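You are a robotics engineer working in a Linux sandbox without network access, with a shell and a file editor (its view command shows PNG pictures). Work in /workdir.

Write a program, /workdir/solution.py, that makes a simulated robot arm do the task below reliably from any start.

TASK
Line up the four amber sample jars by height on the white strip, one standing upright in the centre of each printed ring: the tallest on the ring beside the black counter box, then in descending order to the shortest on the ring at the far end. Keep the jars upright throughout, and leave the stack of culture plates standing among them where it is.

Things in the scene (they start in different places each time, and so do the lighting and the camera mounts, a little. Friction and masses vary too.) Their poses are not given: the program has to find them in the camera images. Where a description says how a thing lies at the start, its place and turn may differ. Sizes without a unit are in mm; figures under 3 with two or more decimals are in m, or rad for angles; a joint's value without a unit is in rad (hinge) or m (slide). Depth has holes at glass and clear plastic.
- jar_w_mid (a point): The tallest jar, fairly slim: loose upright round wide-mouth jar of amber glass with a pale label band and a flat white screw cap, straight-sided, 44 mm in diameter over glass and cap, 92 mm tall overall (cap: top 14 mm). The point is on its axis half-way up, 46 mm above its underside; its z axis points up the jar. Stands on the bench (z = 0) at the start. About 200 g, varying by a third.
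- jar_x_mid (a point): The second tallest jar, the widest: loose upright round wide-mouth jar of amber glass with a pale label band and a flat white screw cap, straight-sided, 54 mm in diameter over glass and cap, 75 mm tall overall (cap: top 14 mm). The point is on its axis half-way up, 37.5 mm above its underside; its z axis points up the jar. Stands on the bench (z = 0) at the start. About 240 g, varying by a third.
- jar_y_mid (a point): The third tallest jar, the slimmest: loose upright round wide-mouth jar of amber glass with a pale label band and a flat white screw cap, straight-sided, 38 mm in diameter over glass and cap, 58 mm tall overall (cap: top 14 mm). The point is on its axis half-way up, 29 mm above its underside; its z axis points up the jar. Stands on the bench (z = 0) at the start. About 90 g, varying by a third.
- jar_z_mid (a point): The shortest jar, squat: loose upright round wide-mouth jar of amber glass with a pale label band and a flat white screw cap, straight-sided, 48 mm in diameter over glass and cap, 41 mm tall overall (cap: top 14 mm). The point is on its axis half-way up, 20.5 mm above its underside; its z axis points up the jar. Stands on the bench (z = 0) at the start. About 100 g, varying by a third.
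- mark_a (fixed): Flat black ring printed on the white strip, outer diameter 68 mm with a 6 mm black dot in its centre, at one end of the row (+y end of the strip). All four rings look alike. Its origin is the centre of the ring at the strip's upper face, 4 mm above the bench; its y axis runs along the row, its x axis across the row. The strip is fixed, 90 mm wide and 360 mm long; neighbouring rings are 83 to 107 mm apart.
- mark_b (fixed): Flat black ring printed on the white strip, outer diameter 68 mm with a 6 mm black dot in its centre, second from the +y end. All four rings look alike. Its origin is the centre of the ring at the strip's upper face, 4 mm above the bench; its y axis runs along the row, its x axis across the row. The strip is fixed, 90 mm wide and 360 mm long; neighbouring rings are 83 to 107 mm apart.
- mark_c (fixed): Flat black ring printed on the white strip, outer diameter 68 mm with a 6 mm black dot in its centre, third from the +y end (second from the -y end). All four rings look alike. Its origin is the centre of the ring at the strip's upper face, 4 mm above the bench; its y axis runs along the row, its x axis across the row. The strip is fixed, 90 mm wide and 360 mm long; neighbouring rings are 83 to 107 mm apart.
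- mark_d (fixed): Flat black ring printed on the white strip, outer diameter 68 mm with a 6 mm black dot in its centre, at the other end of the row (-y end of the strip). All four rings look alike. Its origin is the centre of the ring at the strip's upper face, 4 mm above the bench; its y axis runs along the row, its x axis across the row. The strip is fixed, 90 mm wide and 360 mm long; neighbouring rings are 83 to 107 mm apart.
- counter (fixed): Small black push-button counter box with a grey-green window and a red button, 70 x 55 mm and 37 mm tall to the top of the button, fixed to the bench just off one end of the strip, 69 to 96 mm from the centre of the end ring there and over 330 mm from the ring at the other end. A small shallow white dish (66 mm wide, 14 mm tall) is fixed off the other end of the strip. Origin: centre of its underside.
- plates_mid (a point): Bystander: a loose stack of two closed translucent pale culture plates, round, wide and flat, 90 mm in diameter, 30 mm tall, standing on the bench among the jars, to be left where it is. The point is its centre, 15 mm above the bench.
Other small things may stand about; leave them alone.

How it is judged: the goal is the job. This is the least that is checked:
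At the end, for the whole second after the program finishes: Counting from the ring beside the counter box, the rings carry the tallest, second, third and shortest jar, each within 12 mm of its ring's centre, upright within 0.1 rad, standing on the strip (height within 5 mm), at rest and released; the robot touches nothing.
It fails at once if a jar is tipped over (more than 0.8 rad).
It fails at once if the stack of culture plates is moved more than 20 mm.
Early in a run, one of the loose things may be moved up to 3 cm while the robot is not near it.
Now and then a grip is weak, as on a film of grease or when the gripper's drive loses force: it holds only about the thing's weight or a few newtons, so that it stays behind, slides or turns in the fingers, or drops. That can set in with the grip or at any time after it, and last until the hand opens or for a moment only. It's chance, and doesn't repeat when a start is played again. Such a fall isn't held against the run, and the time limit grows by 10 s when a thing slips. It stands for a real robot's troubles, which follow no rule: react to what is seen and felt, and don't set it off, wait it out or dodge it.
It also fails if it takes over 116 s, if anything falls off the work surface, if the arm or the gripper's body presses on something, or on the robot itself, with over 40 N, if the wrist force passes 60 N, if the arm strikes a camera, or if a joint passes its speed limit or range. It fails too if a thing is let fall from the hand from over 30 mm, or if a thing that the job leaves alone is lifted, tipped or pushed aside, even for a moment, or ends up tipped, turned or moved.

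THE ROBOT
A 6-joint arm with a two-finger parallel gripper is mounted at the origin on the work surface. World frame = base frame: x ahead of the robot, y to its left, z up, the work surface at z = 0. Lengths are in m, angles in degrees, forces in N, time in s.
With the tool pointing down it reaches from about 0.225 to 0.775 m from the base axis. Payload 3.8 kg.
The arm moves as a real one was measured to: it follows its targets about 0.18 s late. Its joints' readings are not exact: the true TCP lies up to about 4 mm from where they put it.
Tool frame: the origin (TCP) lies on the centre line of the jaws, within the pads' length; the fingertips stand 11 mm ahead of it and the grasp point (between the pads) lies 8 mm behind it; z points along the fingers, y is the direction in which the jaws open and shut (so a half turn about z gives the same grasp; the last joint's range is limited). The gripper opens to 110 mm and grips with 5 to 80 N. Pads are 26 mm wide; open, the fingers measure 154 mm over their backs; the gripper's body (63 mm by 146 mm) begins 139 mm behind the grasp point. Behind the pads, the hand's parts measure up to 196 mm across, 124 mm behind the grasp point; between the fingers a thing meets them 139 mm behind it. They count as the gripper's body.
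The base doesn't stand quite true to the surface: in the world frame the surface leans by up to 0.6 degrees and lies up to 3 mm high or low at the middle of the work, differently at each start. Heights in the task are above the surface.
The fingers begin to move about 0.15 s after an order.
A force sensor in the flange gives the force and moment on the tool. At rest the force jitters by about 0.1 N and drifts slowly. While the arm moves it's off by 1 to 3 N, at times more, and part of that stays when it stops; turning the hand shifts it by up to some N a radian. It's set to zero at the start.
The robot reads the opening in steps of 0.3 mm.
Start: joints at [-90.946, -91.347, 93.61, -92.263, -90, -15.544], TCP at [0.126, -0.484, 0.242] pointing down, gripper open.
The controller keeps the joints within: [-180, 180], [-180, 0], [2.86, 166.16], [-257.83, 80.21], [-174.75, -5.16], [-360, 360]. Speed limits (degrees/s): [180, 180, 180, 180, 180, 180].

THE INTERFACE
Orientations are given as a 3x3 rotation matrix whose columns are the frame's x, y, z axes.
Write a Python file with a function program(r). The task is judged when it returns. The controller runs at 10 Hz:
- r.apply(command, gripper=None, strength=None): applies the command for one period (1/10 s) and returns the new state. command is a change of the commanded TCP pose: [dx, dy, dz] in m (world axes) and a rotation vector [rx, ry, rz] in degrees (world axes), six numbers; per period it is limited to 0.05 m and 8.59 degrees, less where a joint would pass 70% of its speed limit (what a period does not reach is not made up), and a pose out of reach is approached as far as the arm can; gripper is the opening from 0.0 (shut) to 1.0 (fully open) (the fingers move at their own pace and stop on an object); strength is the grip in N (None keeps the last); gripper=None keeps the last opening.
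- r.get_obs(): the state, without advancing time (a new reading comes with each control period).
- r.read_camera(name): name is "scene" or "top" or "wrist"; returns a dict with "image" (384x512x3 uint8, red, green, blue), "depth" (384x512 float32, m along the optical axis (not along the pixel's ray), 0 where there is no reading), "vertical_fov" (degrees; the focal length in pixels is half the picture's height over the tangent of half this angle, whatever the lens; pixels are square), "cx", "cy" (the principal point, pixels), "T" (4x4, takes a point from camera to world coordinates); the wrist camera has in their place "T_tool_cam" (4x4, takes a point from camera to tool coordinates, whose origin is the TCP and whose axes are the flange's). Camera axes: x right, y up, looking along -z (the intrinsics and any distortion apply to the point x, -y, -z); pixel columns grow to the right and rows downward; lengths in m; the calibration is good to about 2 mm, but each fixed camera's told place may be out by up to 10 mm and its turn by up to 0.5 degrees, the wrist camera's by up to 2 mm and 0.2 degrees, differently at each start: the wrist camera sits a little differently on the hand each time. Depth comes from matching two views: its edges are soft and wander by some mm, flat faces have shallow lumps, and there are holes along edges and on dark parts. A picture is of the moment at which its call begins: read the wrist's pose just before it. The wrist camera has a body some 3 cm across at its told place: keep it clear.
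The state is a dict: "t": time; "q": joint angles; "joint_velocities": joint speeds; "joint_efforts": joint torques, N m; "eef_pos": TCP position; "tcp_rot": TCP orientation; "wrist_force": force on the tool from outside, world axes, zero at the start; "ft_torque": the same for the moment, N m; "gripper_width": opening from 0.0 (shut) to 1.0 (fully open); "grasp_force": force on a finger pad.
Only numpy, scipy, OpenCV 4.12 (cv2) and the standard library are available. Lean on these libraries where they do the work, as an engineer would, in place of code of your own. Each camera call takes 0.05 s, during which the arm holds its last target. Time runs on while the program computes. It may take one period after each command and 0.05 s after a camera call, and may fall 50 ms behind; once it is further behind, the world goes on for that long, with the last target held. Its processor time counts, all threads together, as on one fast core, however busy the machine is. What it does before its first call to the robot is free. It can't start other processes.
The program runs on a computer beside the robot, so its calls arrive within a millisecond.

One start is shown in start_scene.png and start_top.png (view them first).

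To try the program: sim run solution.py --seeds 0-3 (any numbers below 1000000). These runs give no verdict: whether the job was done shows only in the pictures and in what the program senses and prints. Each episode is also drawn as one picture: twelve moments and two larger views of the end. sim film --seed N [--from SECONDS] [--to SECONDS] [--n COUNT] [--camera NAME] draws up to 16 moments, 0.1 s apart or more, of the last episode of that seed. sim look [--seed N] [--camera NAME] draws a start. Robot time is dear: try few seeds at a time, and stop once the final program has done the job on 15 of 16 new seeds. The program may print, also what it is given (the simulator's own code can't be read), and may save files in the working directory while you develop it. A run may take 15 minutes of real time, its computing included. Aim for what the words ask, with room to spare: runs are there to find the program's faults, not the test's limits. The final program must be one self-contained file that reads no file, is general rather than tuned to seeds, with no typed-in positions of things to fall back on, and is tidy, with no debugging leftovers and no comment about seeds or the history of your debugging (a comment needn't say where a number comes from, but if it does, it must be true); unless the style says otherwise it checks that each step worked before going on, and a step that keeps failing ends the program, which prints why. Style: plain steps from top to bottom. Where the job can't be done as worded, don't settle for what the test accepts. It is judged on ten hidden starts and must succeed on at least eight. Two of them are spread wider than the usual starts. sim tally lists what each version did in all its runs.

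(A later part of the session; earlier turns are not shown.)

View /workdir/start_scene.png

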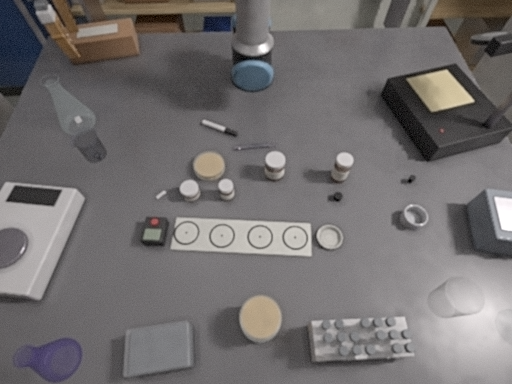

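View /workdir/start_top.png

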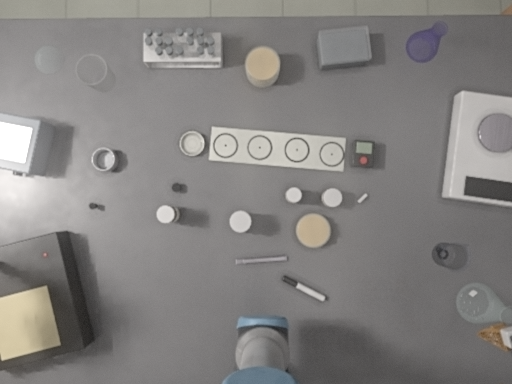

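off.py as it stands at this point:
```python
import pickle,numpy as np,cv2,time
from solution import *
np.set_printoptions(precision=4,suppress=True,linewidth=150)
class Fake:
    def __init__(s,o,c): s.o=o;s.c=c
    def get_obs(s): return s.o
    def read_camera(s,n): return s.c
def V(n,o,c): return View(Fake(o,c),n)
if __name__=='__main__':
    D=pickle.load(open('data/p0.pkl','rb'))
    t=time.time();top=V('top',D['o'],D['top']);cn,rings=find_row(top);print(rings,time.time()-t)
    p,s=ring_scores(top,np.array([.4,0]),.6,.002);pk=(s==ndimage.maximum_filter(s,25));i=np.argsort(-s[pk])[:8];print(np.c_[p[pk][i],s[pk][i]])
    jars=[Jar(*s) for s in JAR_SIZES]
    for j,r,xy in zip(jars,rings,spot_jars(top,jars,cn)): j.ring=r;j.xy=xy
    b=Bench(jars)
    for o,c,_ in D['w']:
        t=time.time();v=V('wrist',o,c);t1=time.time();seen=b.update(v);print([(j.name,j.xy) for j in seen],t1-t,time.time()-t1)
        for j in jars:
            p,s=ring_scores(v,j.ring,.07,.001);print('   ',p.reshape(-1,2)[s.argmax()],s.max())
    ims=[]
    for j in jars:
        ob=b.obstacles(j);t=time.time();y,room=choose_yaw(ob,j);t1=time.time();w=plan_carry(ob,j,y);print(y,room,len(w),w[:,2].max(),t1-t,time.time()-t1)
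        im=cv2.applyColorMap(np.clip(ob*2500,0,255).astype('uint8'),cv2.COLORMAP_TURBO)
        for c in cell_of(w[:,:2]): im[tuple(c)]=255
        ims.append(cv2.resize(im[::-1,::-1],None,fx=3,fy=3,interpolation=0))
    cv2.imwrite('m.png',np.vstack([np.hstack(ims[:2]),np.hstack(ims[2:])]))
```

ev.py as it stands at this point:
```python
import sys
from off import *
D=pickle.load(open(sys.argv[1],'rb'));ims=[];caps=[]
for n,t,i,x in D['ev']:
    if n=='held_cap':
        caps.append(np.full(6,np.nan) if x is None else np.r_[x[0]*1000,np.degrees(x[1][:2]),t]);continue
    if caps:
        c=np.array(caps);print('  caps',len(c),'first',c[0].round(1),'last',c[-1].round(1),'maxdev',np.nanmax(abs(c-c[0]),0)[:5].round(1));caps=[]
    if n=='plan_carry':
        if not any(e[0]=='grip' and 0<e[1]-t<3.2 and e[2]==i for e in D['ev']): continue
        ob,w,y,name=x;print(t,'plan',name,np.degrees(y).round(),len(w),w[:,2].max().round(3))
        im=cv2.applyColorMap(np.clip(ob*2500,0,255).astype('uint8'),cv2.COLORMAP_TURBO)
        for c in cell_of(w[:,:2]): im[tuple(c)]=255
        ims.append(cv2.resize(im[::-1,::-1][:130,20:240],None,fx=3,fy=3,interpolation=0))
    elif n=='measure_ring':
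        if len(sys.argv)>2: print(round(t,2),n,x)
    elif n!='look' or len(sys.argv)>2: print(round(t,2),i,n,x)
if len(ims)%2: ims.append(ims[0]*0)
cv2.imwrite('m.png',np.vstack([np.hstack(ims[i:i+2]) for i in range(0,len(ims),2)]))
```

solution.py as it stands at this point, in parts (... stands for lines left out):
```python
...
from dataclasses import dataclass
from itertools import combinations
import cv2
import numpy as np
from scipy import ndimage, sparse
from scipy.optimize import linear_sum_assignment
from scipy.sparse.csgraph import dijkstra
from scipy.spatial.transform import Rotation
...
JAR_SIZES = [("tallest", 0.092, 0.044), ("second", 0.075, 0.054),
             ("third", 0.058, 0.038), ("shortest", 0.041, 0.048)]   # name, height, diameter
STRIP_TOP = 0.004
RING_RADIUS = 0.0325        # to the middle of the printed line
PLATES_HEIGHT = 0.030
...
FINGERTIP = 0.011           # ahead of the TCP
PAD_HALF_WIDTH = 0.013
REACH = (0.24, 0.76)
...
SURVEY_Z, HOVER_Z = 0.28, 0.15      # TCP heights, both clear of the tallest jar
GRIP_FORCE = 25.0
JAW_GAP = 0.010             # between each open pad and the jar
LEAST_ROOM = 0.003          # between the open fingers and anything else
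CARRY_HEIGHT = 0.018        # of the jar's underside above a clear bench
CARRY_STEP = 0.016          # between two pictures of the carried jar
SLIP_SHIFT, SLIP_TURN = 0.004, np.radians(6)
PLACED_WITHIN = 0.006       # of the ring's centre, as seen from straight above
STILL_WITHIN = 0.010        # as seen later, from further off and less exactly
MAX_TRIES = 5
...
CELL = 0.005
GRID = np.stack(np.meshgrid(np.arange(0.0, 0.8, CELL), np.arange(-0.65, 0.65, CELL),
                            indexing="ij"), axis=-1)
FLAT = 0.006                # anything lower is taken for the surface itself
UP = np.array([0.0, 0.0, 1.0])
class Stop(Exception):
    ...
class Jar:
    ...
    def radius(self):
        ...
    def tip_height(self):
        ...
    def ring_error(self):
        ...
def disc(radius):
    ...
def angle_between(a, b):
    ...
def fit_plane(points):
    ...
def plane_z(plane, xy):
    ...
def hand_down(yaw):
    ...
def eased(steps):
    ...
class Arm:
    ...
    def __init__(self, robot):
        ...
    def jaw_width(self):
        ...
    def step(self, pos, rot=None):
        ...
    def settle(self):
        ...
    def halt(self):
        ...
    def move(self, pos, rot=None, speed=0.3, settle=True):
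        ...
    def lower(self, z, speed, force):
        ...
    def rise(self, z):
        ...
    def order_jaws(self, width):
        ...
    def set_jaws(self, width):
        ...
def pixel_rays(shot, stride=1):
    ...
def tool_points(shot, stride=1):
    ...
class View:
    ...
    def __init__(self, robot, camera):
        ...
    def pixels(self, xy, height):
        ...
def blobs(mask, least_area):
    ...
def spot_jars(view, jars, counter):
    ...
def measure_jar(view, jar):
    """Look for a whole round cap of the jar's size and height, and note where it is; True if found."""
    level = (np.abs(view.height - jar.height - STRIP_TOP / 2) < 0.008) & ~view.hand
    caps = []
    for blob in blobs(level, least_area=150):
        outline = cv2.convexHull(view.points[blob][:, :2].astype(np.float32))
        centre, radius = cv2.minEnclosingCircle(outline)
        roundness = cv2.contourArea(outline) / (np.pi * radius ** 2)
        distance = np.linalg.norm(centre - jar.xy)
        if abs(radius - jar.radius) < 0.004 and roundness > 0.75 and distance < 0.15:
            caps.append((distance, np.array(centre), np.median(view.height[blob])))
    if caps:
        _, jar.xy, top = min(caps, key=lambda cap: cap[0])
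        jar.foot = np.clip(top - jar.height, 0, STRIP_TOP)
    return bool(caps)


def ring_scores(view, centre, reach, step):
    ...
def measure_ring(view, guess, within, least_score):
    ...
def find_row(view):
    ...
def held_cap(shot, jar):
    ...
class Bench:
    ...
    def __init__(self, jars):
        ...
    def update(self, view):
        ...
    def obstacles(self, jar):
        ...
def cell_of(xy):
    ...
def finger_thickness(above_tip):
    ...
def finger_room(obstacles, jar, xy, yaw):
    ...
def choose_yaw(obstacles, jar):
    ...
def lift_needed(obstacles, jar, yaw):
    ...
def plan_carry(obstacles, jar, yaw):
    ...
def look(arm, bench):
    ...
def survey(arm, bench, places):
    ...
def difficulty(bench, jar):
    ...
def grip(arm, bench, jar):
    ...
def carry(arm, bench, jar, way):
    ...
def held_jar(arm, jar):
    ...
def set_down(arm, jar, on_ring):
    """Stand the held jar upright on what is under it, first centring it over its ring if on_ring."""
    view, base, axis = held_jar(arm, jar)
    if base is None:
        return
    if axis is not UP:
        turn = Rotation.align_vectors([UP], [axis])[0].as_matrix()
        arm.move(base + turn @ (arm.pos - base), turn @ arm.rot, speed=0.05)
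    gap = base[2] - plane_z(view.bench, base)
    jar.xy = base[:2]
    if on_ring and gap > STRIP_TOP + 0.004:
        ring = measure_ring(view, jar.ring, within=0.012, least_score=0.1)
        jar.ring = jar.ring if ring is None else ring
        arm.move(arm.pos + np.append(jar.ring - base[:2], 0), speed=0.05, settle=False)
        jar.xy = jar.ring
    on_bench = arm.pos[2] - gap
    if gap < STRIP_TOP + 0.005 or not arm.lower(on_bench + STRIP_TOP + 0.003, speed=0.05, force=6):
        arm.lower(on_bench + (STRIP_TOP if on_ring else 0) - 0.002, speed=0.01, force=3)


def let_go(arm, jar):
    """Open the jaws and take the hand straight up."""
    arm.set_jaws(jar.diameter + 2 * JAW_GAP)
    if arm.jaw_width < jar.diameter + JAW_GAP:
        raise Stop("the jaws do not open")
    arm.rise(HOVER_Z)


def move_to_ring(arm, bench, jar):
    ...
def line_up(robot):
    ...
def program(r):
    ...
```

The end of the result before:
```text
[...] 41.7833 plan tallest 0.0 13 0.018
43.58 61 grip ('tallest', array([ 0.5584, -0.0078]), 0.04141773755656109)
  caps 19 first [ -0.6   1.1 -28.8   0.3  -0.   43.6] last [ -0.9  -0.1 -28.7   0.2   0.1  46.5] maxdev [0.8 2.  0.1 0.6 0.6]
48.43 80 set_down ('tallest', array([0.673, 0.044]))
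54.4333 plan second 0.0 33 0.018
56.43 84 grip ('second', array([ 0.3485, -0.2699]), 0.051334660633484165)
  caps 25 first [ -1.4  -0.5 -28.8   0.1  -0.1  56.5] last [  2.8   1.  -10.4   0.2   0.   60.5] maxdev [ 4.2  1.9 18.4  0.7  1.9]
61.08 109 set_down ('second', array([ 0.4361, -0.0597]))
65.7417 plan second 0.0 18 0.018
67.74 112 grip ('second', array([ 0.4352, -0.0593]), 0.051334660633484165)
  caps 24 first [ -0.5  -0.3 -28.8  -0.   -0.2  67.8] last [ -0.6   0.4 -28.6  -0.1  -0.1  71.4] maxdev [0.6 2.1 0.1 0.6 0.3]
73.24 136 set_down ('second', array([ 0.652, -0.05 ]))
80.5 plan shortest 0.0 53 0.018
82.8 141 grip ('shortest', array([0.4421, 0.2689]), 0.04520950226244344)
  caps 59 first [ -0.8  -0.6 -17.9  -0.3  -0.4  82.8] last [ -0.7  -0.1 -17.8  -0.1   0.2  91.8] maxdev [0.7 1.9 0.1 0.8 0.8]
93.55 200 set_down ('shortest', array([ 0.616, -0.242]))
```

```bash
cd /workdir; python3 - <<'E'
s=open('solution.py').read()
def R(a,b):
    global s
    assert s.count(a)==1,a
    s=s.replace(a,b)
def B(a,b,t):
    global s
    i=s.index(a);j=s.index(b,i);s=s[:i]+t+s[j:]
B('        outline = cv2.convexHull(view.points[blob]','    if caps:','''        points = view.points[blob]
        centre, radius = cv2.minEnclosingCircle(points[:, :2].astype(np.float32))
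        area = np.sum(view.shot["depth"][blob] ** 3 / (view.origin[2] - points[:, 2])) / view.focal ** 2
        distance = np.linalg.norm(centre - jar.xy)
        if abs(radius - jar.radius) < 0.004 and area > 0.72 * np.pi * radius ** 2 and distance < 0.15:
            caps.append((distance, np.array(centre), np.median(view.height[blob])))
''')
B('    if gap < STRIP_TOP + 0.005 or not','def let_go','''    if gap > STRIP_TOP + 0.005:
        arm.lower(on_bench + STRIP_TOP + 0.003, speed=0.05, force=6)
    arm.lower(on_bench + (STRIP_TOP if on_ring else 0) - 0.002, speed=0.01, force=3)


''')
open('solution.py','w').write(s)
E
cat > t5.py <<'E'
from off import *
rows=[]
for f in range(2,9):
    D=pickle.load(open(f'data/r{f}.pkl','rb'))
    for n,t,i,x in D['ev']:
        if n=='look' and i in D['shots']:
            view=V(*D['shots'][i])
            for jar in [Jar(*s) for s in JAR_SIZES]:
                level = (np.abs(view.height - jar.height - STRIP_TOP / 2) < 0.008) & ~view.hand
                for blob in blobs(level,150):
                    P=view.points[blob];c,r=cv2.minEnclosingCircle(P[:,:2].astype('float32'))
                    a=np.sum(view.shot["depth"][blob] ** 3 / (view.origin[2] - P[:, 2])) / view.focal ** 2
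                    seen=any(nm==jar.name and np.linalg.norm(xy-c)<.002 for nm,xy,_ in x)
                    rel=np.linalg.norm(np.array(c)-view.origin[:2])
                    if abs(r-jar.radius)<.008: rows.append((seen,view.origin[2]<.4 and .06<rel<.09,(r-jar.radius)*1000,a/np.pi/r/r,rel,f,i,jar.height))
A=np.array(rows,float)
for nm,m in(('hover',(A[:,0]>0)&(A[:,1]>0)),('seen',A[:,0]>0)):
    print(nm,m.sum(),np.percentile(A[m,2],[0,5,50,95,100]),np.percentile(A[m,3],[0,5,50,100]))
print(A[(A[:,0]==0)&(A[:,3]>.66)]); print(A[(A[:,0]==1)&(A[:,3]<.72)])
E
python3 t5.py
cat > drop_tail.py <<'E'

_carry=carry
def carry(arm,bench,jar,way):
    if jar.tries>1 or jar.name=='shortest': return _carry(arm,bench,jar,way)
    a,b=bench.jars[0].ring,bench.jars[3].ring;u=(b-a)/np.linalg.norm(b-a);done=[];st=arm.step
    def step(pos,rot=None):
        d=arm.state['eef_pos'][:2]-a
        if not done and abs(u[0]*d[1]-u[1]*d[0])<.045+jar.radius+.028 and np.linalg.norm(pos[:2]-arm.pos[:2])>.003:
            done.append(1);print('drop at',arm.state['t'],pos-arm.pos)
            arm.state=arm.robot.apply([*(pos-arm.pos),0,0,0],gripper=(jar.diameter+.0002)/.11,strength=5);arm.pos=pos
        else: st(pos,rot)
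    arm.step=step
    try: return _carry(arm,bench,jar,way)
    finally: del arm.step
E
cat solution.py drop_tail.py dbg_tail.py > dbg.py; sim run dbg.py --seeds 24-25;  for i in 9 10; do echo == $i; python3 ev.py data/r$i.pkl; cp m.png m_$i.png; done
```

View /workdir/m_9.png

```text
hover 75 [-0.8353 -0.314   0.6307  1.2741  2.0987] [0.8005 0.8202 0.8692 0.9124]
seen 337 [-1.9685 -0.7361  0.6307  2.6509  3.7177] [0.7507 0.7869 0.8569 0.9169]
[[  0.       0.       1.5208   0.6738   0.2458   2.       1.       0.058 ]
 [  0.       0.       1.6658   0.7346   0.149    3.     100.       0.041 ]
 [  0.       0.       0.7676   0.7288   0.1978   3.     102.       0.041 ]
 [  0.       0.       1.5935   0.747    0.2781   4.       1.       0.058 ]
 [  0.       0.      -0.0495   0.663    0.1399   4.       5.       0.092 ]
 [  0.       0.      -3.7678   0.6648   0.3539   5.      70.       0.041 ]
 [  0.       0.       4.4872   0.7427   0.3263   5.      72.       0.058 ]
 [  0.       0.       0.7401   0.7166   0.1586   5.     113.       0.075 ]
 [  0.       0.      -0.2186   0.6657   0.1919   5.     114.       0.058 ]
 [  0.       0.       1.068    0.7036   0.1447   6.      29.       0.075 ]
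 [  0.       0.       2.2777   0.7434   0.2311   6.     161.       0.092 ]
 [  0.       0.      -0.8819   0.6717   0.2727   7.      23.       0.041 ]
 [  0.       0.       1.4065   0.742    0.1454   7.      42.       0.075 ]
 [  0.       0.       2.8561   0.7394   0.1972   8.      82.       0.092 ]
 [  0.       0.       4.5145   0.7513   0.327    8.      84.       0.058 ]
 [  0.       0.       4.6624   0.749    0.2828   8.     110.       0.092 ]
 [  0.       0.       1.5148   0.6657   0.1643   8.     111.       0.092 ]
 [  0.       0.       5.875    0.6969   0.2793   8.     112.       0.092 ]
 [  0.       0.       0.4446   0.7233   0.1601   8.     138.       0.075 ]
 [  0.       0.      -0.6482   0.6736   0.192    8.     139.       0.058 ]]
[]
seed 24: ran (96.21 s, 0.91 s of it while the program computed)
  peaks (forces smoothed over 0.04 s; joint_speed as a share of its limit): {'wrist_N': 9.08, 'joint_speed': 0.32}
  printed:
    18 s: the shortest jar is 0.9 mm from its ring's centre
    drop at 25.0667 [ 0.0141 -0.0075  0.0001]
    the second jar slipped: standing it down to grip it again
    29 s: the second jar is 74.4 mm from its ring's centre
    41 s: the second jar is 0.9 mm from its ring's centre
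    drop at 50.075 [ 0.012  -0.0099  0.    ]
    the tallest jar slipped: standing it down to grip it again
    54 s: the tallest jar is 65.3 mm from its ring's centre
    65 s: the tallest jar is 1.0 mm from its ring's centre
    drop at 77.475 [ 0.0156 -0.      0.0002]
    the third jar slipped: standing it down to grip it again
    81 s: the third jar is 60.8 mm from its ring's centre
    92 s: the third jar is 1.3 mm from its ring's centre
    done: all four jars stand on their rings
    data/r9.pkl
seed 25: ran (100.68 s, 0.93 s of it while the program computed)
  peaks (forces smoothed over 0.04 s; joint_speed as a share of its limit): {'wrist_N': 9.76, 'joint_speed': 0.34}
  printed:
    drop at 14.025 [ 0.0156 -0.     -0.0001]
    the third jar slipped: standing it down to grip it again
    19 s: the third jar is 65.0 mm from its ring's centre
    30 s: the third jar is 1.1 mm from its ring's centre
    drop at 36.9333 [ 0.0023 -0.0032  0.    ]
    the tallest jar slipped: standing it down to grip it again
    40 s: the tallest jar is 167.7 mm from its ring's centre
    54 s: the tallest jar is 0.6 mm from its ring's centre
    70 s: the shortest jar is 1.6 mm from its ring's centre
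    drop at 81.1417 [ 0.012  -0.0098 -0.    ]
    the second jar slipped: standing it down to grip it again
    85 s: the second jar is 66.1 mm from its ring's centre
    97 s: the second jar is 1.0 mm from its ring's centre
    done: all four jars stand on their rings
    data/r10.pkl
seed 24 drawn, picture: /workdir/pics/film_23_24.png
seed 25 drawn, picture: /workdir/pics/film_23_25.png
2 run
== 9
8.5667 plan shortest -30.0 15 0.018
10.87 5 grip ('shortest', array([0.566 , 0.0868]), 0.04520950226244344)
  caps 21 first [  0.3   2.6 -18.7  -0.6   0.3  10.9] last [ -1.    1.9 -18.5  -0.8   0.   14.1] maxdev [1.3 2.2 0.2 0.4 0.9]
16.02 26 set_down ('shortest', array([0.696, 0.183]))
21.0167 plan second 0.0 16 0.018
23.12 29 grip ('second', array([0.4806, 0.0641]), 0.051626334841628964)
  caps 17 first [ -1.1   2.8 -29.6  -0.5  -0.6  23.2] last [  0.1   1.7 -14.6   0.7  -4.4  26. ] maxdev [ 1.1  2.1 15.   1.2  3.8]
27.47 46 set_down ('second', array([0.5994, 0.0405]))
31.775 plan second 0.0 9 0.018
33.77 49 grip ('second', array([0.5944, 0.0427]), 0.05308470588235295)
  caps 15 first [ -1.2   0.3 -30.    0.2  -4.3  33.8] last [ -1.1   2.  -29.9   0.7  -3.5  36.1] maxdev [0.9 1.8 0.2 0.7 0.9]
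38.83 64 set_down ('second', array([ 0.654, -0.003]))
44.575 plan tallest 0.0 26 0.018
46.48 68 grip ('tallest', array([0.5072, 0.1963]), 0.04141773755656109)
  caps 28 first [ -1.    2.4 -29.5  -0.6  -0.4  46.5] last [  0.3   2.1 -15.4   0.2  -3.   51. ] maxdev [ 1.3  1.4 14.1  0.7  2.6]
52.88 96 set_down ('tallest', array([ 0.5847, -0.0644]))
57.025 plan tallest 0.0 9 0.018
58.92 99 grip ('tallest', array([ 0.5707, -0.0605]), 0.04170941176470589)
  caps 15 first [ -0.3   2.1 -31.3   0.2  -0.6  59. ] last [ -0.9   2.8 -30.4   0.6   0.   61.3] maxdev [1.1 1.7 0.8 0.6 1.3]
63.17 114 set_down ('tallest', array([ 0.629, -0.09 ]))
69.625 plan third 0.0 39 0.018
71.92 118 grip ('third', array([ 0.4041, -0.1939]), 0.03500090497737557)
  caps 41 first [ -0.4   3.2 -29.8  -1.4  -1.   72. ] last [ -0.6   1.8 -15.6  -0.1  -2.6  78.5] maxdev [ 0.9  2.2 14.2  1.7  1.6]
79.17 159 set_down ('third', array([0.6156, 0.0994]))
83.475 plan third 0.0 8 0.018
85.72 162 grip ('third', array([0.6126, 0.102 ]), 0.03616760180995476)
  caps 14 first [ -0.9   1.2 -30.4   0.2  -5.3  85.8] last [ -0.8   0.7 -30.3   1.2  -4.4  87.9] maxdev [0.6 1.1 0.3 1.1 0.9]
90.62 176 set_down ('third', array([0.672, 0.094]))
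== 10
8.975 plan third 45.0 21 0.018
11.18 5 grip ('third', array([0.4522, 0.229 ]), 0.03558425339366515)
  caps 23 first [  0.1   2.9 -29.   -0.1   0.1  11.2] last [  4.5   1.5 -14.2   3.9  -2.4  15. ] maxdev [ 4.4  1.6 14.8  4.   2.5]
16.93 28 set_down ('third', array([0.5289, 0.1132]))
22.025 plan third 0.0 9 0.018
24.23 31 grip ('third', array([0.5217, 0.1144]), 0.03558425339366515)
  caps 15 first [ -1.    1.4 -30.8   1.1  -1.2  24.3] last [ -0.9   2.2 -30.9   0.7  -0.8  26.6] maxdev [0.3 1.  0.1 0.7 0.8]
28.57 46 set_down ('third', array([0.585, 0.11 ]))
34.2833 plan tallest 0.0 27 0.018
36.18 50 grip ('tallest', array([ 0.5122, -0.2384]), 0.04141773755656109)
  caps 9 first [ -1.2   2.7 -28.8   0.1  -0.4  36.2] last [ -0.8   3.4 -10.8  -0.7  -0.8  37.8] maxdev [ 0.7  1.9 18.   0.7  1. ]
38.43 59 set_down ('tallest', array([ 0.5176, -0.2418]))
43.9833 plan tallest 0.0 27 0.018
45.88 63 grip ('tallest', array([ 0.5171, -0.2414]), 0.04141773755656109)
  caps 33 first [ -0.1   1.3 -28.8   0.7  -0.1  45.9] last [ -0.1   1.7 -28.7   0.3  -0.3  50.9] maxdev [1.3 1.9 0.1 1.  0.5]
52.83 96 set_down ('tallest', array([ 0.555, -0.077]))
59.2917 plan shortest 0.0 27 0.018
61.59 100 grip ('shortest', array([ 0.4287, -0.0546]), 0.04520950226244344)
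  caps 33 first [  0.2   2.6 -18.   -0.2  -0.2  61.6] last [ -0.4   2.2 -18.    0.1  -0.6  66.6] maxdev [1.3 1.4 0.2 0.8 0.7]
68.54 133 set_down ('shortest', array([0.596, 0.205]))
74.8417 plan second 0.0 31 0.018
76.94 137 grip ('second', array([0.3566, 0.3243]), 0.051334660633484165)
  caps 32 first [ -0.1   3.1 -28.9   0.   -0.   77. ] last [ -0.8   1.6 -13.4   0.7  -4.4  82. ] maxdev [ 0.8  1.5 15.5  0.9  4.4]
83.54 169 set_down ('second', array([0.5084, 0.0349]))
87.9917 plan second 0.0 9 0.018
89.99 172 grip ('second', array([0.5047, 0.0365]), 0.05279303167420815)
  caps 15 first [ -1.1   0.6 -29.2   0.9  -4.1  90. ] last [ -0.2   0.8 -29.    1.2  -3.5  92.3] maxdev [1.1 1.4 0.2 0.5 0.7]
95.04 187 set_down ('second', array([0.572, 0.026]))
```

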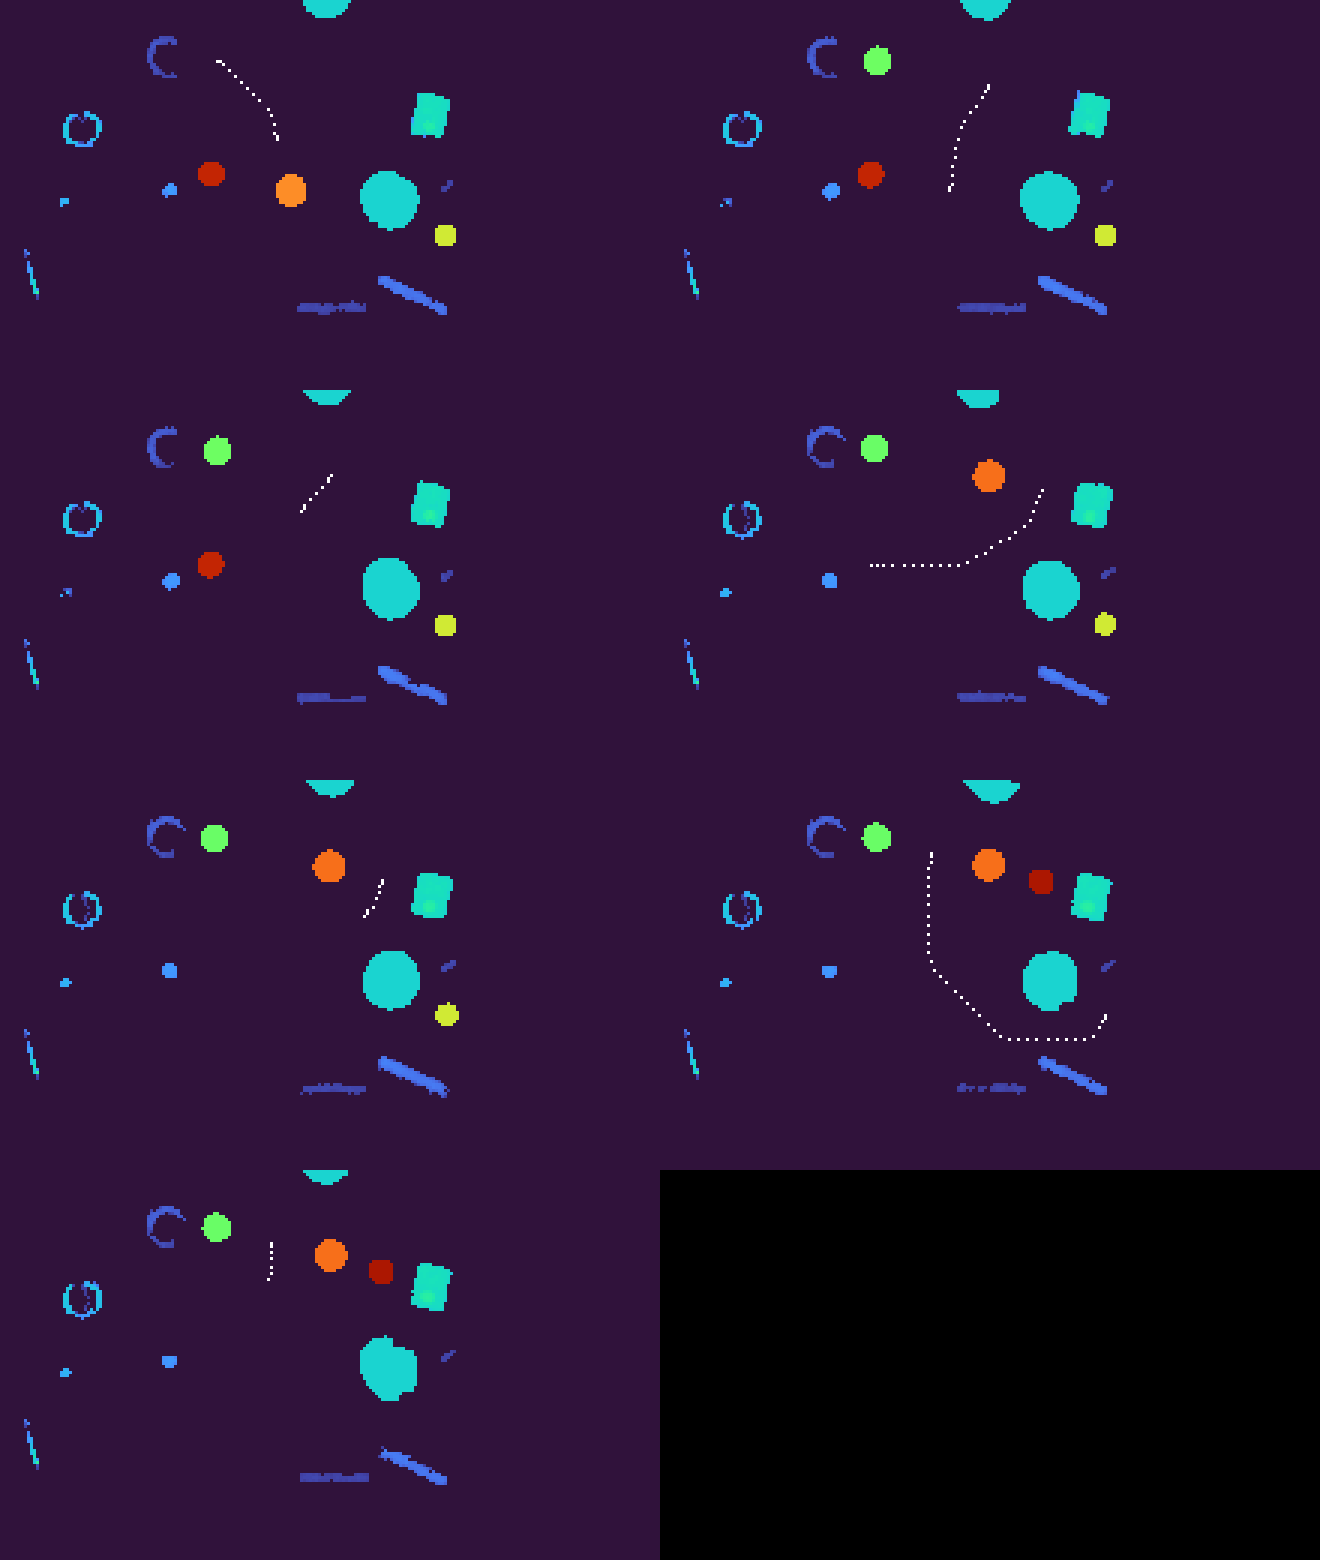

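```bash
cd /workdir; sed -i 's/area > 0.72 \* np.pi/area > 0.75 * np.pi/' solution.py; sed -n '15,50p;315,640p' solution.py
```

```text
from scipy.spatial.transform import Rotation

# The things
JAR_SIZES = [("tallest", 0.092, 0.044), ("second", 0.075, 0.054),
             ("third", 0.058, 0.038), ("shortest", 0.041, 0.048)]   # name, height, diameter
STRIP_TOP = 0.004
RING_RADIUS = 0.0325        # to the middle of the printed line
PLATES_HEIGHT = 0.030

# The robot
FINGERTIP = 0.011           # ahead of the TCP
PAD_HALF_WIDTH = 0.013
REACH = (0.24, 0.76)

# The way of working
SURVEY_Z, HOVER_Z = 0.28, 0.15      # TCP heights, both clear of the tallest jar
GRIP_FORCE = 25.0
JAW_GAP = 0.010             # between each open pad and the jar
LEAST_ROOM = 0.003          # between the open fingers and anything else
CARRY_HEIGHT = 0.018        # of the jar's underside above a clear bench
CARRY_STEP = 0.016          # between two pictures of the carried jar
SLIP_SHIFT, SLIP_TURN = 0.004, np.radians(6)
PLACED_WITHIN = 0.006       # of the ring's centre, as seen from straight above
STILL_WITHIN = 0.010        # as seen later, from further off and less exactly
MAX_TRIES = 5

# The map of what stands on the bench
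CELL = 0.005
GRID = np.stack(np.meshgrid(np.arange(0.0, 0.8, CELL), np.arange(-0.65, 0.65, CELL),
                            indexing="ij"), axis=-1)
FLAT = 0.006                # anything lower is taken for the surface itself
UP = np.array([0.0, 0.0, 1.0])


class Stop(Exception):
    """A step cannot be done; the message says why."""
    rings = max(rows, key=lambda row: row[0])[1]

    along = (rings[3] - rings[0]) / np.linalg.norm(rings[3] - rings[0])
    box = (view.height > 0.018) & (view.height < 0.045) & (view.gray < np.median(view.gray))
    box = view.points[box][:, :2]
    first, last = (box[np.linalg.norm(box - end, axis=1) < 0.055]
                   for end in (rings[0] - 0.082 * along, rings[3] + 0.082 * along))
    if len(last) > len(first):
        first, last, rings = last, first, rings[::-1]
    if len(first) < 2 * len(last) + 20:
        raise Stop("cannot tell at which end of the strip the counter box is")
    return (first.min(axis=0) + first.max(axis=0)) / 2, rings


def held_cap(shot, jar):
    """Centre and upward axis, in the tool frame, of the cap between the fingers; None if it is gone."""
    points = tool_points(shot, stride=2)
    x, y, z = np.moveaxis(points, -1, 0)
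    between = (np.abs(y) < jar.radius - 0.005) & (np.abs(x) < jar.radius + 0.03) & (z > -0.06) & (z < 0.025)
    if between.sum() < 100:
        return None
    plane = fit_plane(points[between & (z < np.percentile(z[between], 10) + 0.02)])
    parts = blobs(between & (np.abs(z - plane_z(plane, points)) < 0.003), least_area=80)
    if not parts:
        return None
    cap = points[max(parts, key=np.sum)]
    centre = np.array(cv2.minEnclosingCircle(cap[:, :2].astype(np.float32))[0])
    plane = fit_plane(cap[np.linalg.norm(cap[:, :2] - centre, axis=1) < 0.8 * jar.radius])
    axis = np.array([plane[0], plane[1], -1.0])
    return np.append(centre, plane_z(plane, centre)), axis / np.linalg.norm(axis)


class Bench:
    """What is known of the bench: the jars, and a height map of everything else."""

    def __init__(self, jars):
        self.jars = jars
        self.plane = None
        self.things = np.zeros(GRID.shape[:2], np.float32)

    def update(self, view):
        """Take in a wrist picture made with an empty hand; returns the jars seen in it."""
        self.plane = view.bench
        seen = [jar for jar in self.jars if measure_jar(view, jar)]

        ignore = cv2.dilate(view.hand.astype(np.uint8), disc(6))
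        turn = np.linspace(0, 2 * np.pi, 24)
        for jar in self.jars:
            rim = jar.xy + (jar.radius + 0.005) * np.c_[np.cos(turn), np.sin(turn)]
            outline = np.vstack([view.pixels(rim, 0.0), view.pixels(rim, jar.height + jar.foot)])
            cv2.fillConvexPoly(ignore, cv2.convexHull(outline.astype(np.int32)), 1)
        # Depth smears along the line of sight at edges, so only the flatter parts count.
        smooth = cv2.medianBlur(np.nan_to_num(view.height).astype(np.float32), 5)
        steep = cv2.morphologyEx(smooth, cv2.MORPH_GRADIENT, disc(1)) > 0.006
        solid = (np.abs(view.height - smooth) < 0.004) & ~steep & (ignore == 0)

        # Clear things, such as the plates, give no depth: they are the wide holes in it.
        clear = cv2.morphologyEx((view.hole & (ignore == 0)).astype(np.uint8), cv2.MORPH_OPEN, disc(5)) > 0
        drop = plane_z(view.bench, view.origin) + PLATES_HEIGHT - view.origin[2]
        clear_points = view.origin + view.rays[clear] * drop / view.rays[clear][:, 2:]

        cells = cell_of(np.vstack([view.points[solid], clear_points])[:, :2])
        heights = np.append(smooth[solid], np.full(len(clear_points), PLATES_HEIGHT))
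        on_map = np.all((cells >= 0) & (cells < self.things.shape), axis=1)
        fresh = np.full(self.things.shape, -np.inf)
        np.maximum.at(fresh, tuple(cells[on_map].T), heights[on_map])
        self.things = np.where(np.isfinite(fresh), fresh, self.things).astype(np.float32)
        for jar in seen:
            self.things[np.linalg.norm(GRID - jar.xy, axis=-1) < jar.radius + 0.007] = 0
        return seen

    def obstacles(self, jar):
        """The height map of all that is in this jar's way, the other jars included."""
        strip = np.min([np.linalg.norm(GRID - each.ring, axis=-1) for each in self.jars], axis=0) < 0.075
        heights = np.where(self.things > FLAT + STRIP_TOP * strip, self.things, 0).astype(np.float32)
        for other in self.jars:
            if other is not jar:
                heights[np.linalg.norm(GRID - other.xy, axis=-1) < other.radius] = other.height + other.foot
        return heights


# -------------------------------------------------------------------------------- planning

def cell_of(xy):
    return np.round((xy - GRID[0, 0]) / CELL).astype(int)


def finger_thickness(above_tip):
    """The fingers are wedges, thin at their tips."""
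    return np.clip(0.008 + 0.45 * above_tip, 0.008, 0.042)


def finger_room(obstacles, jar, xy, yaw):
    """The least distance from the open fingers to anything else, were the jar gripped at xy."""
    tall = obstacles > jar.tip_height - 0.006
    x, y = np.abs((GRID[tall] - xy) @ hand_down(yaw)[:2, :2]).T
    back = jar.radius + JAW_GAP + finger_thickness(obstacles[tall] - jar.tip_height)
    return np.hypot(np.maximum(x - PAD_HALF_WIDTH, 0), np.maximum(y - back, 0)).min(initial=1.0)


def choose_yaw(obstacles, jar):
    """The turn of the hand that leaves the fingers most room, at the jar and at its ring, and that room."""
    yaws = np.radians(np.arange(-90, 91, 7.5))
    rooms = np.array([min(finger_room(obstacles, jar, jar.xy, yaw),
                          finger_room(obstacles, jar, jar.ring, yaw), 0.025) for yaw in yaws])
    best = np.argmax(rooms - 0.002 * np.abs(yaws))
    return yaws[best], rooms[best]


def lift_needed(obstacles, jar, yaw):
    """For each cell, how high the jar's underside must be for jar and fingers to clear everything."""
    margin = 0.007
    span = np.arange(-18, 19) * CELL
    around = np.stack(np.meshgrid(span, span, indexing="ij"), axis=-1)
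    x, y = np.moveaxis(np.abs(around @ hand_down(yaw)[:2, :2]), -1, 0)
    tops = cv2.dilate(obstacles, (np.hypot(x, y) < jar.radius + margin).astype(np.uint8))
    for above_tip in (0.0, 0.02, 0.04, 0.06):
        fingers = (x < PAD_HALF_WIDTH + margin) & (y < jar.radius + finger_thickness(above_tip + 0.02) + margin)
        tops = np.maximum(tops, cv2.dilate(obstacles, fingers.astype(np.uint8)) - jar.tip_height - above_tip)
    return np.where(tops > 0, np.maximum(tops + 0.012, CARRY_HEIGHT), 0)


def plan_carry(obstacles, jar, yaw):
    """A smooth way to the jar's ring that goes round things where it can and over them where it must.

    Returns rows of x, y and the height of the jar's underside, one for each carrying step.
    """
    lift = lift_needed(obstacles, jar, yaw)
    cost = 1 + 600 * lift + 5 * np.exp(-ndimage.distance_transform_edt(lift == 0) * CELL / 0.015)
    radius = np.linalg.norm(GRID, axis=-1)
    cost[(radius < REACH[0]) | (radius > REACH[1])] = 1e4

    index = np.arange(cost.size).reshape(cost.shape)
    here = index[1:-1, 1:-1].ravel()
    moves = [(0, 1), (1, 0), (1, 1), (1, -1)]
    there = np.concatenate([here + i * cost.shape[1] + j for i, j in moves])
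    length = np.repeat([np.hypot(*move) for move in moves], len(here))
    here = np.tile(here, len(moves))
    graph = sparse.csr_matrix((length * (cost.flat[here] + cost.flat[there]), (here, there)), (cost.size,) * 2)
    start, goal = index[tuple(cell_of(jar.xy))], index[tuple(cell_of(jar.ring))]
    towards_goal = dijkstra(graph, directed=False, indices=goal, return_predecessors=True)[1]
    cells = [start]
    while cells[-1] != goal:
        cells.append(towards_goal[cells[-1]])

    way = ndimage.gaussian_filter1d(GRID.reshape(-1, 2)[cells], 2.5, axis=0, mode="nearest")
    way = np.vstack([jar.xy, way[1:-1], jar.ring])
    along = np.append(0, np.cumsum(np.linalg.norm(np.diff(way, axis=0), axis=1)))
    needed = lift[tuple(cell_of(way).T)]
    ramps = needed - np.maximum(np.abs(along[:, None] - along) - CARRY_STEP, 0)
    way = np.c_[way, np.maximum(ramps.max(axis=1), CARRY_HEIGHT)]

    along = np.append(0, np.cumsum(np.linalg.norm(np.diff(way, axis=0), axis=1)))
    count = np.arange(int(along[-1] / CARRY_STEP) + 4)
    stops = np.append(0, np.cumsum(np.minimum(np.minimum(count + 1, count[::-1] + 1), 4)))
    return np.column_stack([np.interp(stops / stops[-1] * along[-1], along, column) for column in way.T])


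# ----------------------------------------------------------------------------------- steps

def look(arm, bench):
    """Take a wrist picture with the empty hand and bring the jars, rings and map up to date."""
    view = View(arm.robot, "wrist")
    for jar in bench.jars:
        ring = measure_ring(view, jar.ring, within=0.03, least_score=0.22)
        if ring is not None:
            jar.ring = ring
    seen = bench.update(view)
    for jar in seen:
        jar.placed = jar.placed and jar.ring_error <= STILL_WITHIN
    return seen


def survey(arm, bench, places):
    """Look over the part of the bench round the places, ending near the last; returns the jars seen.

    From the survey height the camera sees from 0.26 short of the TCP's y to 0.05 beyond it.
    """
    low, high = np.min(places, axis=0), np.max(places, axis=0)
    last = high[1] + 0.04
    first = min(low[1] + 0.14, last)
    ys = np.linspace(last, first, 1 + int(np.ceil((last - first - 0.03) / 0.22)))
    seen = []
    for y in ys if places[-1][1] < (low[1] + high[1]) / 2 else ys[::-1]:
        target = np.array([(low[0] + high[0]) / 2, y])
        target *= np.clip(np.hypot(*target), REACH[0] + 0.05, REACH[1] - 0.05) / np.hypot(*target)
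        arm.move([*target, SURVEY_Z], hand_down(0), speed=0.35)
        seen += look(arm, bench)
    return seen


def difficulty(bench, jar):
    """Grows as the fingers' room gets tight and as the way to the ring gets long or high."""
    obstacles = bench.obstacles(jar)
    yaw, room = choose_yaw(obstacles, jar)
    way = plan_carry(obstacles, jar, yaw)
    return 10000 * max(0.012 - room, 0) + 1000 * way[:, 2].max() + len(way)


def grip(arm, bench, jar):
    """Find the jar afresh and grip it from above. Returns the way to carry it, or None on a miss."""
    arm.order_jaws(jar.diameter + 2 * JAW_GAP)
    if jar not in survey(arm, bench, [jar.ring, jar.xy]):
        if jar not in survey(arm, bench, [jar.xy + 0.05, jar.xy - 0.05]):
            raise Stop(f"the {jar.name} jar is nowhere to be seen standing upright")
    yaw, room = choose_yaw(bench.obstacles(jar), jar)
    if room < LEAST_ROOM:
        print(f"no room for the fingers round the {jar.name} jar")
        return None
    arm.move([*jar.xy, HOVER_Z], hand_down(yaw))
    if jar not in look(arm, bench):
        print(f"the {jar.name} jar is not where it was")
        return None
    obstacles = bench.obstacles(jar)
    if finger_room(obstacles, jar, jar.xy, yaw) < LEAST_ROOM:
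        print(f"seen from close, the fingers would not fit round the {jar.name} jar")
        return None
    way = plan_carry(obstacles, jar, yaw)
    arm.move([*jar.xy, HOVER_Z], settle=False)
    if arm.lower(plane_z(bench.plane, jar.xy) + jar.foot + jar.tip_height + FINGERTIP, speed=0.15, force=8):
        print(f"the fingers met something on the way down to the {jar.name} jar")
        return None
    arm.set_jaws(0)
    if abs(arm.jaw_width - jar.diameter) > 0.008:
        print(f"the jaws shut to {arm.jaw_width * 1000:.0f} mm, which is not the {jar.name} jar")
        return None
    if arm.state["grasp_force"] < GRIP_FORCE / 2:
        print(f"the grip on the {jar.name} jar is too weak to lift it")
        return None
    return way


def carry(arm, bench, jar, way):
    """Carry the gripped jar along the way, watching it.

    If it slips, halts as soon as the bench under it is clear and returns False.
    """
    gripped = held_cap(arm.robot.read_camera("wrist"), jar)
    if gripped is None:
        return False
    things = GRID[bench.obstacles(jar) > 0]
    offset = arm.pos - [*jar.xy, plane_z(bench.plane, jar.xy) + jar.foot]
    rises = np.linspace(jar.foot, way[0, 2], 3 + int(way[0, 2] / 0.012))[1:]
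    for x, y, height in [*((*jar.xy, rise) for rise in rises), way[0], *way]:
        arm.step(offset + [x, y, plane_z(bench.plane, np.array([x, y])) + height])
        cap = held_cap(arm.robot.read_camera("wrist"), jar)
        slipped = (cap is None or abs(cap[0][2] - gripped[0][2]) > SLIP_SHIFT
                   or angle_between(cap[1], gripped[1]) > SLIP_TURN)
        nearest = np.linalg.norm(things - arm.state["eef_pos"][:2], axis=1).min(initial=1.0)
        if slipped and (cap is None or nearest > jar.radius + 0.003):
            arm.halt()
            return False
    arm.settle()
    return True


def held_jar(arm, jar):
    """A wrist picture, and the underside's centre and the axis of the held jar in the world (or None)."""
    view = View(arm.robot, "wrist")
    cap = held_cap(view.shot, jar)
    if cap is None:
        return view, None, None
    axis = arm.state["tcp_rot"] @ cap[1]
    if angle_between(axis, UP) < SLIP_TURN / 2:
        axis = UP
    return view, arm.state["eef_pos"] + arm.state["tcp_rot"] @ cap[0] - jar.height * axis, axis


def set_down(arm, jar, on_ring):
    """Stand the held jar upright on what is under it, first centring it over its ring if on_ring."""
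    view, base, axis = held_jar(arm, jar)
    if base is None:
        return
    if axis is not UP:
        turn = Rotation.align_vectors([UP], [axis])[0].as_matrix()
        arm.move(base + turn @ (arm.pos - base), turn @ arm.rot, speed=0.05)
    gap = base[2] - plane_z(view.bench, base)
    jar.xy = base[:2]
    if on_ring and gap > STRIP_TOP + 0.004:
        ring = measure_ring(view, jar.ring, within=0.012, least_score=0.1)
        jar.ring = jar.ring if ring is None else ring
        arm.move(arm.pos + np.append(jar.ring - base[:2], 0), speed=0.05, settle=False)
        jar.xy = jar.ring
    on_bench = arm.pos[2] - gap
    if gap > STRIP_TOP + 0.005:
        arm.lower(on_bench + STRIP_TOP + 0.003, speed=0.05, force=6)
    arm.lower(on_bench + (STRIP_TOP if on_ring else 0) - 0.002, speed=0.01, force=3)


def let_go(arm, jar):
    """Open the jaws and take the hand straight up."""
    arm.set_jaws(jar.diameter + 2 * JAW_GAP)
    if arm.jaw_width < jar.diameter + JAW_GAP:
        raise Stop("the jaws do not open")
    arm.rise(HOVER_Z)


def move_to_ring(arm, bench, jar):
    """One try at putting the jar on its ring; the picture at the end shows where it stands."""
    jar.tries += 1
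    if jar.tries > MAX_TRIES:
        raise Stop(f"the {jar.name} jar is not on its ring after {MAX_TRIES} tries")
    way = grip(arm, bench, jar)
    if way is not None:
        arrived = carry(arm, bench, jar, way)
        if not arrived:
            print(f"the {jar.name} jar slipped: standing it down to grip it again")
        set_down(arm, jar, on_ring=arrived)
    let_go(arm, jar)
    if jar not in look(arm, bench) and jar not in survey(arm, bench, [jar.xy]):
        raise Stop(f"the {jar.name} jar is nowhere to be seen standing upright")
    jar.placed = jar.ring_error <= PLACED_WITHIN
    print(f"{arm.state['t']:.0f} s: the {jar.name} jar is {jar.ring_error * 1000:.1f} mm from its ring's centre")


def line_up(robot):
    arm = Arm(robot)
    jars = [Jar(*size) for size in JAR_SIZES]
    bench = Bench(jars)

    # 1. Find the rings, the counter box and the jars roughly, with the top camera.
    top = View(robot, "top")
    counter, rings = find_row(top)
    for jar, xy, ring in zip(jars, spot_jars(top, jars, counter), rings):
        jar.xy, jar.ring = xy, ring
```

```bash
cd /workdir; python3 - <<'E'
s=open('solution.py').read()
def R(a,b):
    global s
    assert s.count(a)==1,a
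    s=s.replace(a,b)
R('''    """The turn of the hand that leaves the fingers most room, at the jar and at its ring, and that room."""
''','''    """The turn of the hand that leaves the fingers most room, at the jar and at its ring, and that room.

    There is no room at all while something stands on the ring.
    """
    if obstacles[np.linalg.norm(GRID - jar.ring, axis=-1) < jar.radius + 0.002].any():
        return 0.0, 0.0
''')
R('no room for the fingers round the {jar.name} jar"','no room round the {jar.name} jar or on its ring"')
R('''        # Depth smears''','''
        # Depth smears''')
R('''    index = np.arange(cost.size)''','''    # The cheapest chain of neighbouring cells.
    index = np.arange(cost.size)''')
R('''    way = ndimage.gaussian''','''    # Round its corners, and ramp up to and down from whatever it has to cross.
    way = ndimage.gaussian''')
R('''    along = np.append(0, np.cumsum(np.linalg.norm(np.diff(way, axis=0), axis=1)))
    count''','''    # Cut it into steps that are shorter at the start and at the end.
    along = np.append(0, np.cumsum(np.linalg.norm(np.diff(way, axis=0), axis=1)))
    count''')
open('solution.py','w').write(s)
E
sim run solution.py --seeds 100-103;sim run solution.py --seeds 104-107
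```

```text
seed 100: ran (59.77 s, 0.32 s of it while the program computed)
  peaks (forces smoothed over 0.04 s; joint_speed as a share of its limit): {'wrist_N': 8.23, 'joint_speed': 0.3}
  printed:
    17 s: the second jar is 0.6 mm from its ring's centre
    29 s: the third jar is 0.7 mm from its ring's centre
    42 s: the tallest jar is 3.2 mm from its ring's centre
    55 s: the shortest jar is 0.7 mm from its ring's centre
    done: all four jars stand on their rings
seed 101: ran (68.38 s, 0.33 s of it while the program computed)
  peaks (forces smoothed over 0.04 s; joint_speed as a share of its limit): {'wrist_N': 10.4, 'joint_speed': 0.31}
  printed:
    21 s: the third jar is 2.3 mm from its ring's centre
    32 s: the tallest jar is 1.6 mm from its ring's centre
    48 s: the second jar is 1.0 mm from its ring's centre
    64 s: the shortest jar is 1.8 mm from its ring's centre
    done: all four jars stand on their rings
seed 102: ran (71.38 s, 0.33 s of it while the program computed)
  peaks (forces smoothed over 0.04 s; joint_speed as a share of its limit): {'wrist_N': 10.85, 'joint_speed': 0.3}
  printed:
    19 s: the third jar is 0.8 mm from its ring's centre
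    31 s: the second jar is 0.8 mm from its ring's centre
    47 s: the shortest jar is 0.8 mm from its ring's centre
    68 s: the tallest jar is 1.0 mm from its ring's centre
    done: all four jars stand on their rings
seed 103: ran (65.68 s, 0.33 s of it while the program computed)
  peaks (forces smoothed over 0.04 s; joint_speed as a share of its limit): {'wrist_N': 8.62, 'joint_speed': 0.33}
  printed:
    20 s: the shortest jar is 0.6 mm from its ring's centre
    33 s: the third jar is 1.9 mm from its ring's centre
    46 s: the second jar is 2.4 mm from its ring's centre
    62 s: the tallest jar is 0.8 mm from its ring's centre
    done: all four jars stand on their rings
seed 100 drawn, picture: /workdir/pics/film_27_100.png
seed 101 drawn, picture: /workdir/pics/film_27_101.png
seed 102 drawn, picture: /workdir/pics/film_27_102.png
seed 103 drawn, picture: /workdir/pics/film_27_103.png
4 run
seed 104: ran (63.09 s, 0.34 s of it while the program computed)
  peaks (forces smoothed over 0.04 s; joint_speed as a share of its limit): {'wrist_N': 7.92, 'joint_speed': 0.31}
  printed:
    18 s: the shortest jar is 1.2 mm from its ring's centre
    30 s: the tallest jar is 1.0 mm from its ring's centre
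    45 s: the second jar is 1.2 mm from its ring's centre
    59 s: the third jar is 1.7 mm from its ring's centre
    done: all four jars stand on their rings
seed 105: ran (75.61 s, 0.36 s of it while the program computed)
  peaks (forces smoothed over 0.04 s; joint_speed as a share of its limit): {'wrist_N': 10.68, 'joint_speed': 0.31}
  printed:
    20 s: the tallest jar is 1.1 mm from its ring's centre
    34 s: the second jar is 1.2 mm from its ring's centre
    52 s: the shortest jar is 0.9 mm from its ring's centre
    71 s: the third jar is 1.1 mm from its ring's centre
    done: all four jars stand on their rings
seed 106: ran (74.82 s, 0.32 s of it while the program computed)
  peaks (forces smoothed over 0.04 s; joint_speed as a share of its limit): {'wrist_N': 9.48, 'joint_speed': 0.33}
  printed:
    19 s: the second jar is 1.0 mm from its ring's centre
    36 s: the tallest jar is 1.2 mm from its ring's centre
    52 s: the shortest jar is 2.5 mm from its ring's centre
    71 s: the third jar is 1.0 mm from its ring's centre
    done: all four jars stand on their rings
seed 107: ran (83.22 s, 0.37 s of it while the program computed)
  peaks (forces smoothed over 0.04 s; joint_speed as a share of its limit): {'wrist_N': 6.97, 'joint_speed': 0.31}
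  printed:
    17 s: the tallest jar is 1.3 mm from its ring's centre
    30 s: the third jar is 1.1 mm from its ring's centre
    48 s: the second jar is 1.3 mm from its ring's centre
    the shortest jar slipped: standing it down to grip it again
    59 s: the shortest jar is 452.3 mm from its ring's centre
    79 s: the shortest jar is 1.4 mm from its ring's centre
    done: all four jars stand on their rings
seed 104 drawn, picture: /workdir/pics/film_31_104.png
seed 105 drawn, picture: /workdir/pics/film_31_105.png
seed 106 drawn, picture: /workdir/pics/film_31_106.png
seed 107 drawn, picture: /workdir/pics/film_31_107.png
4 run
```

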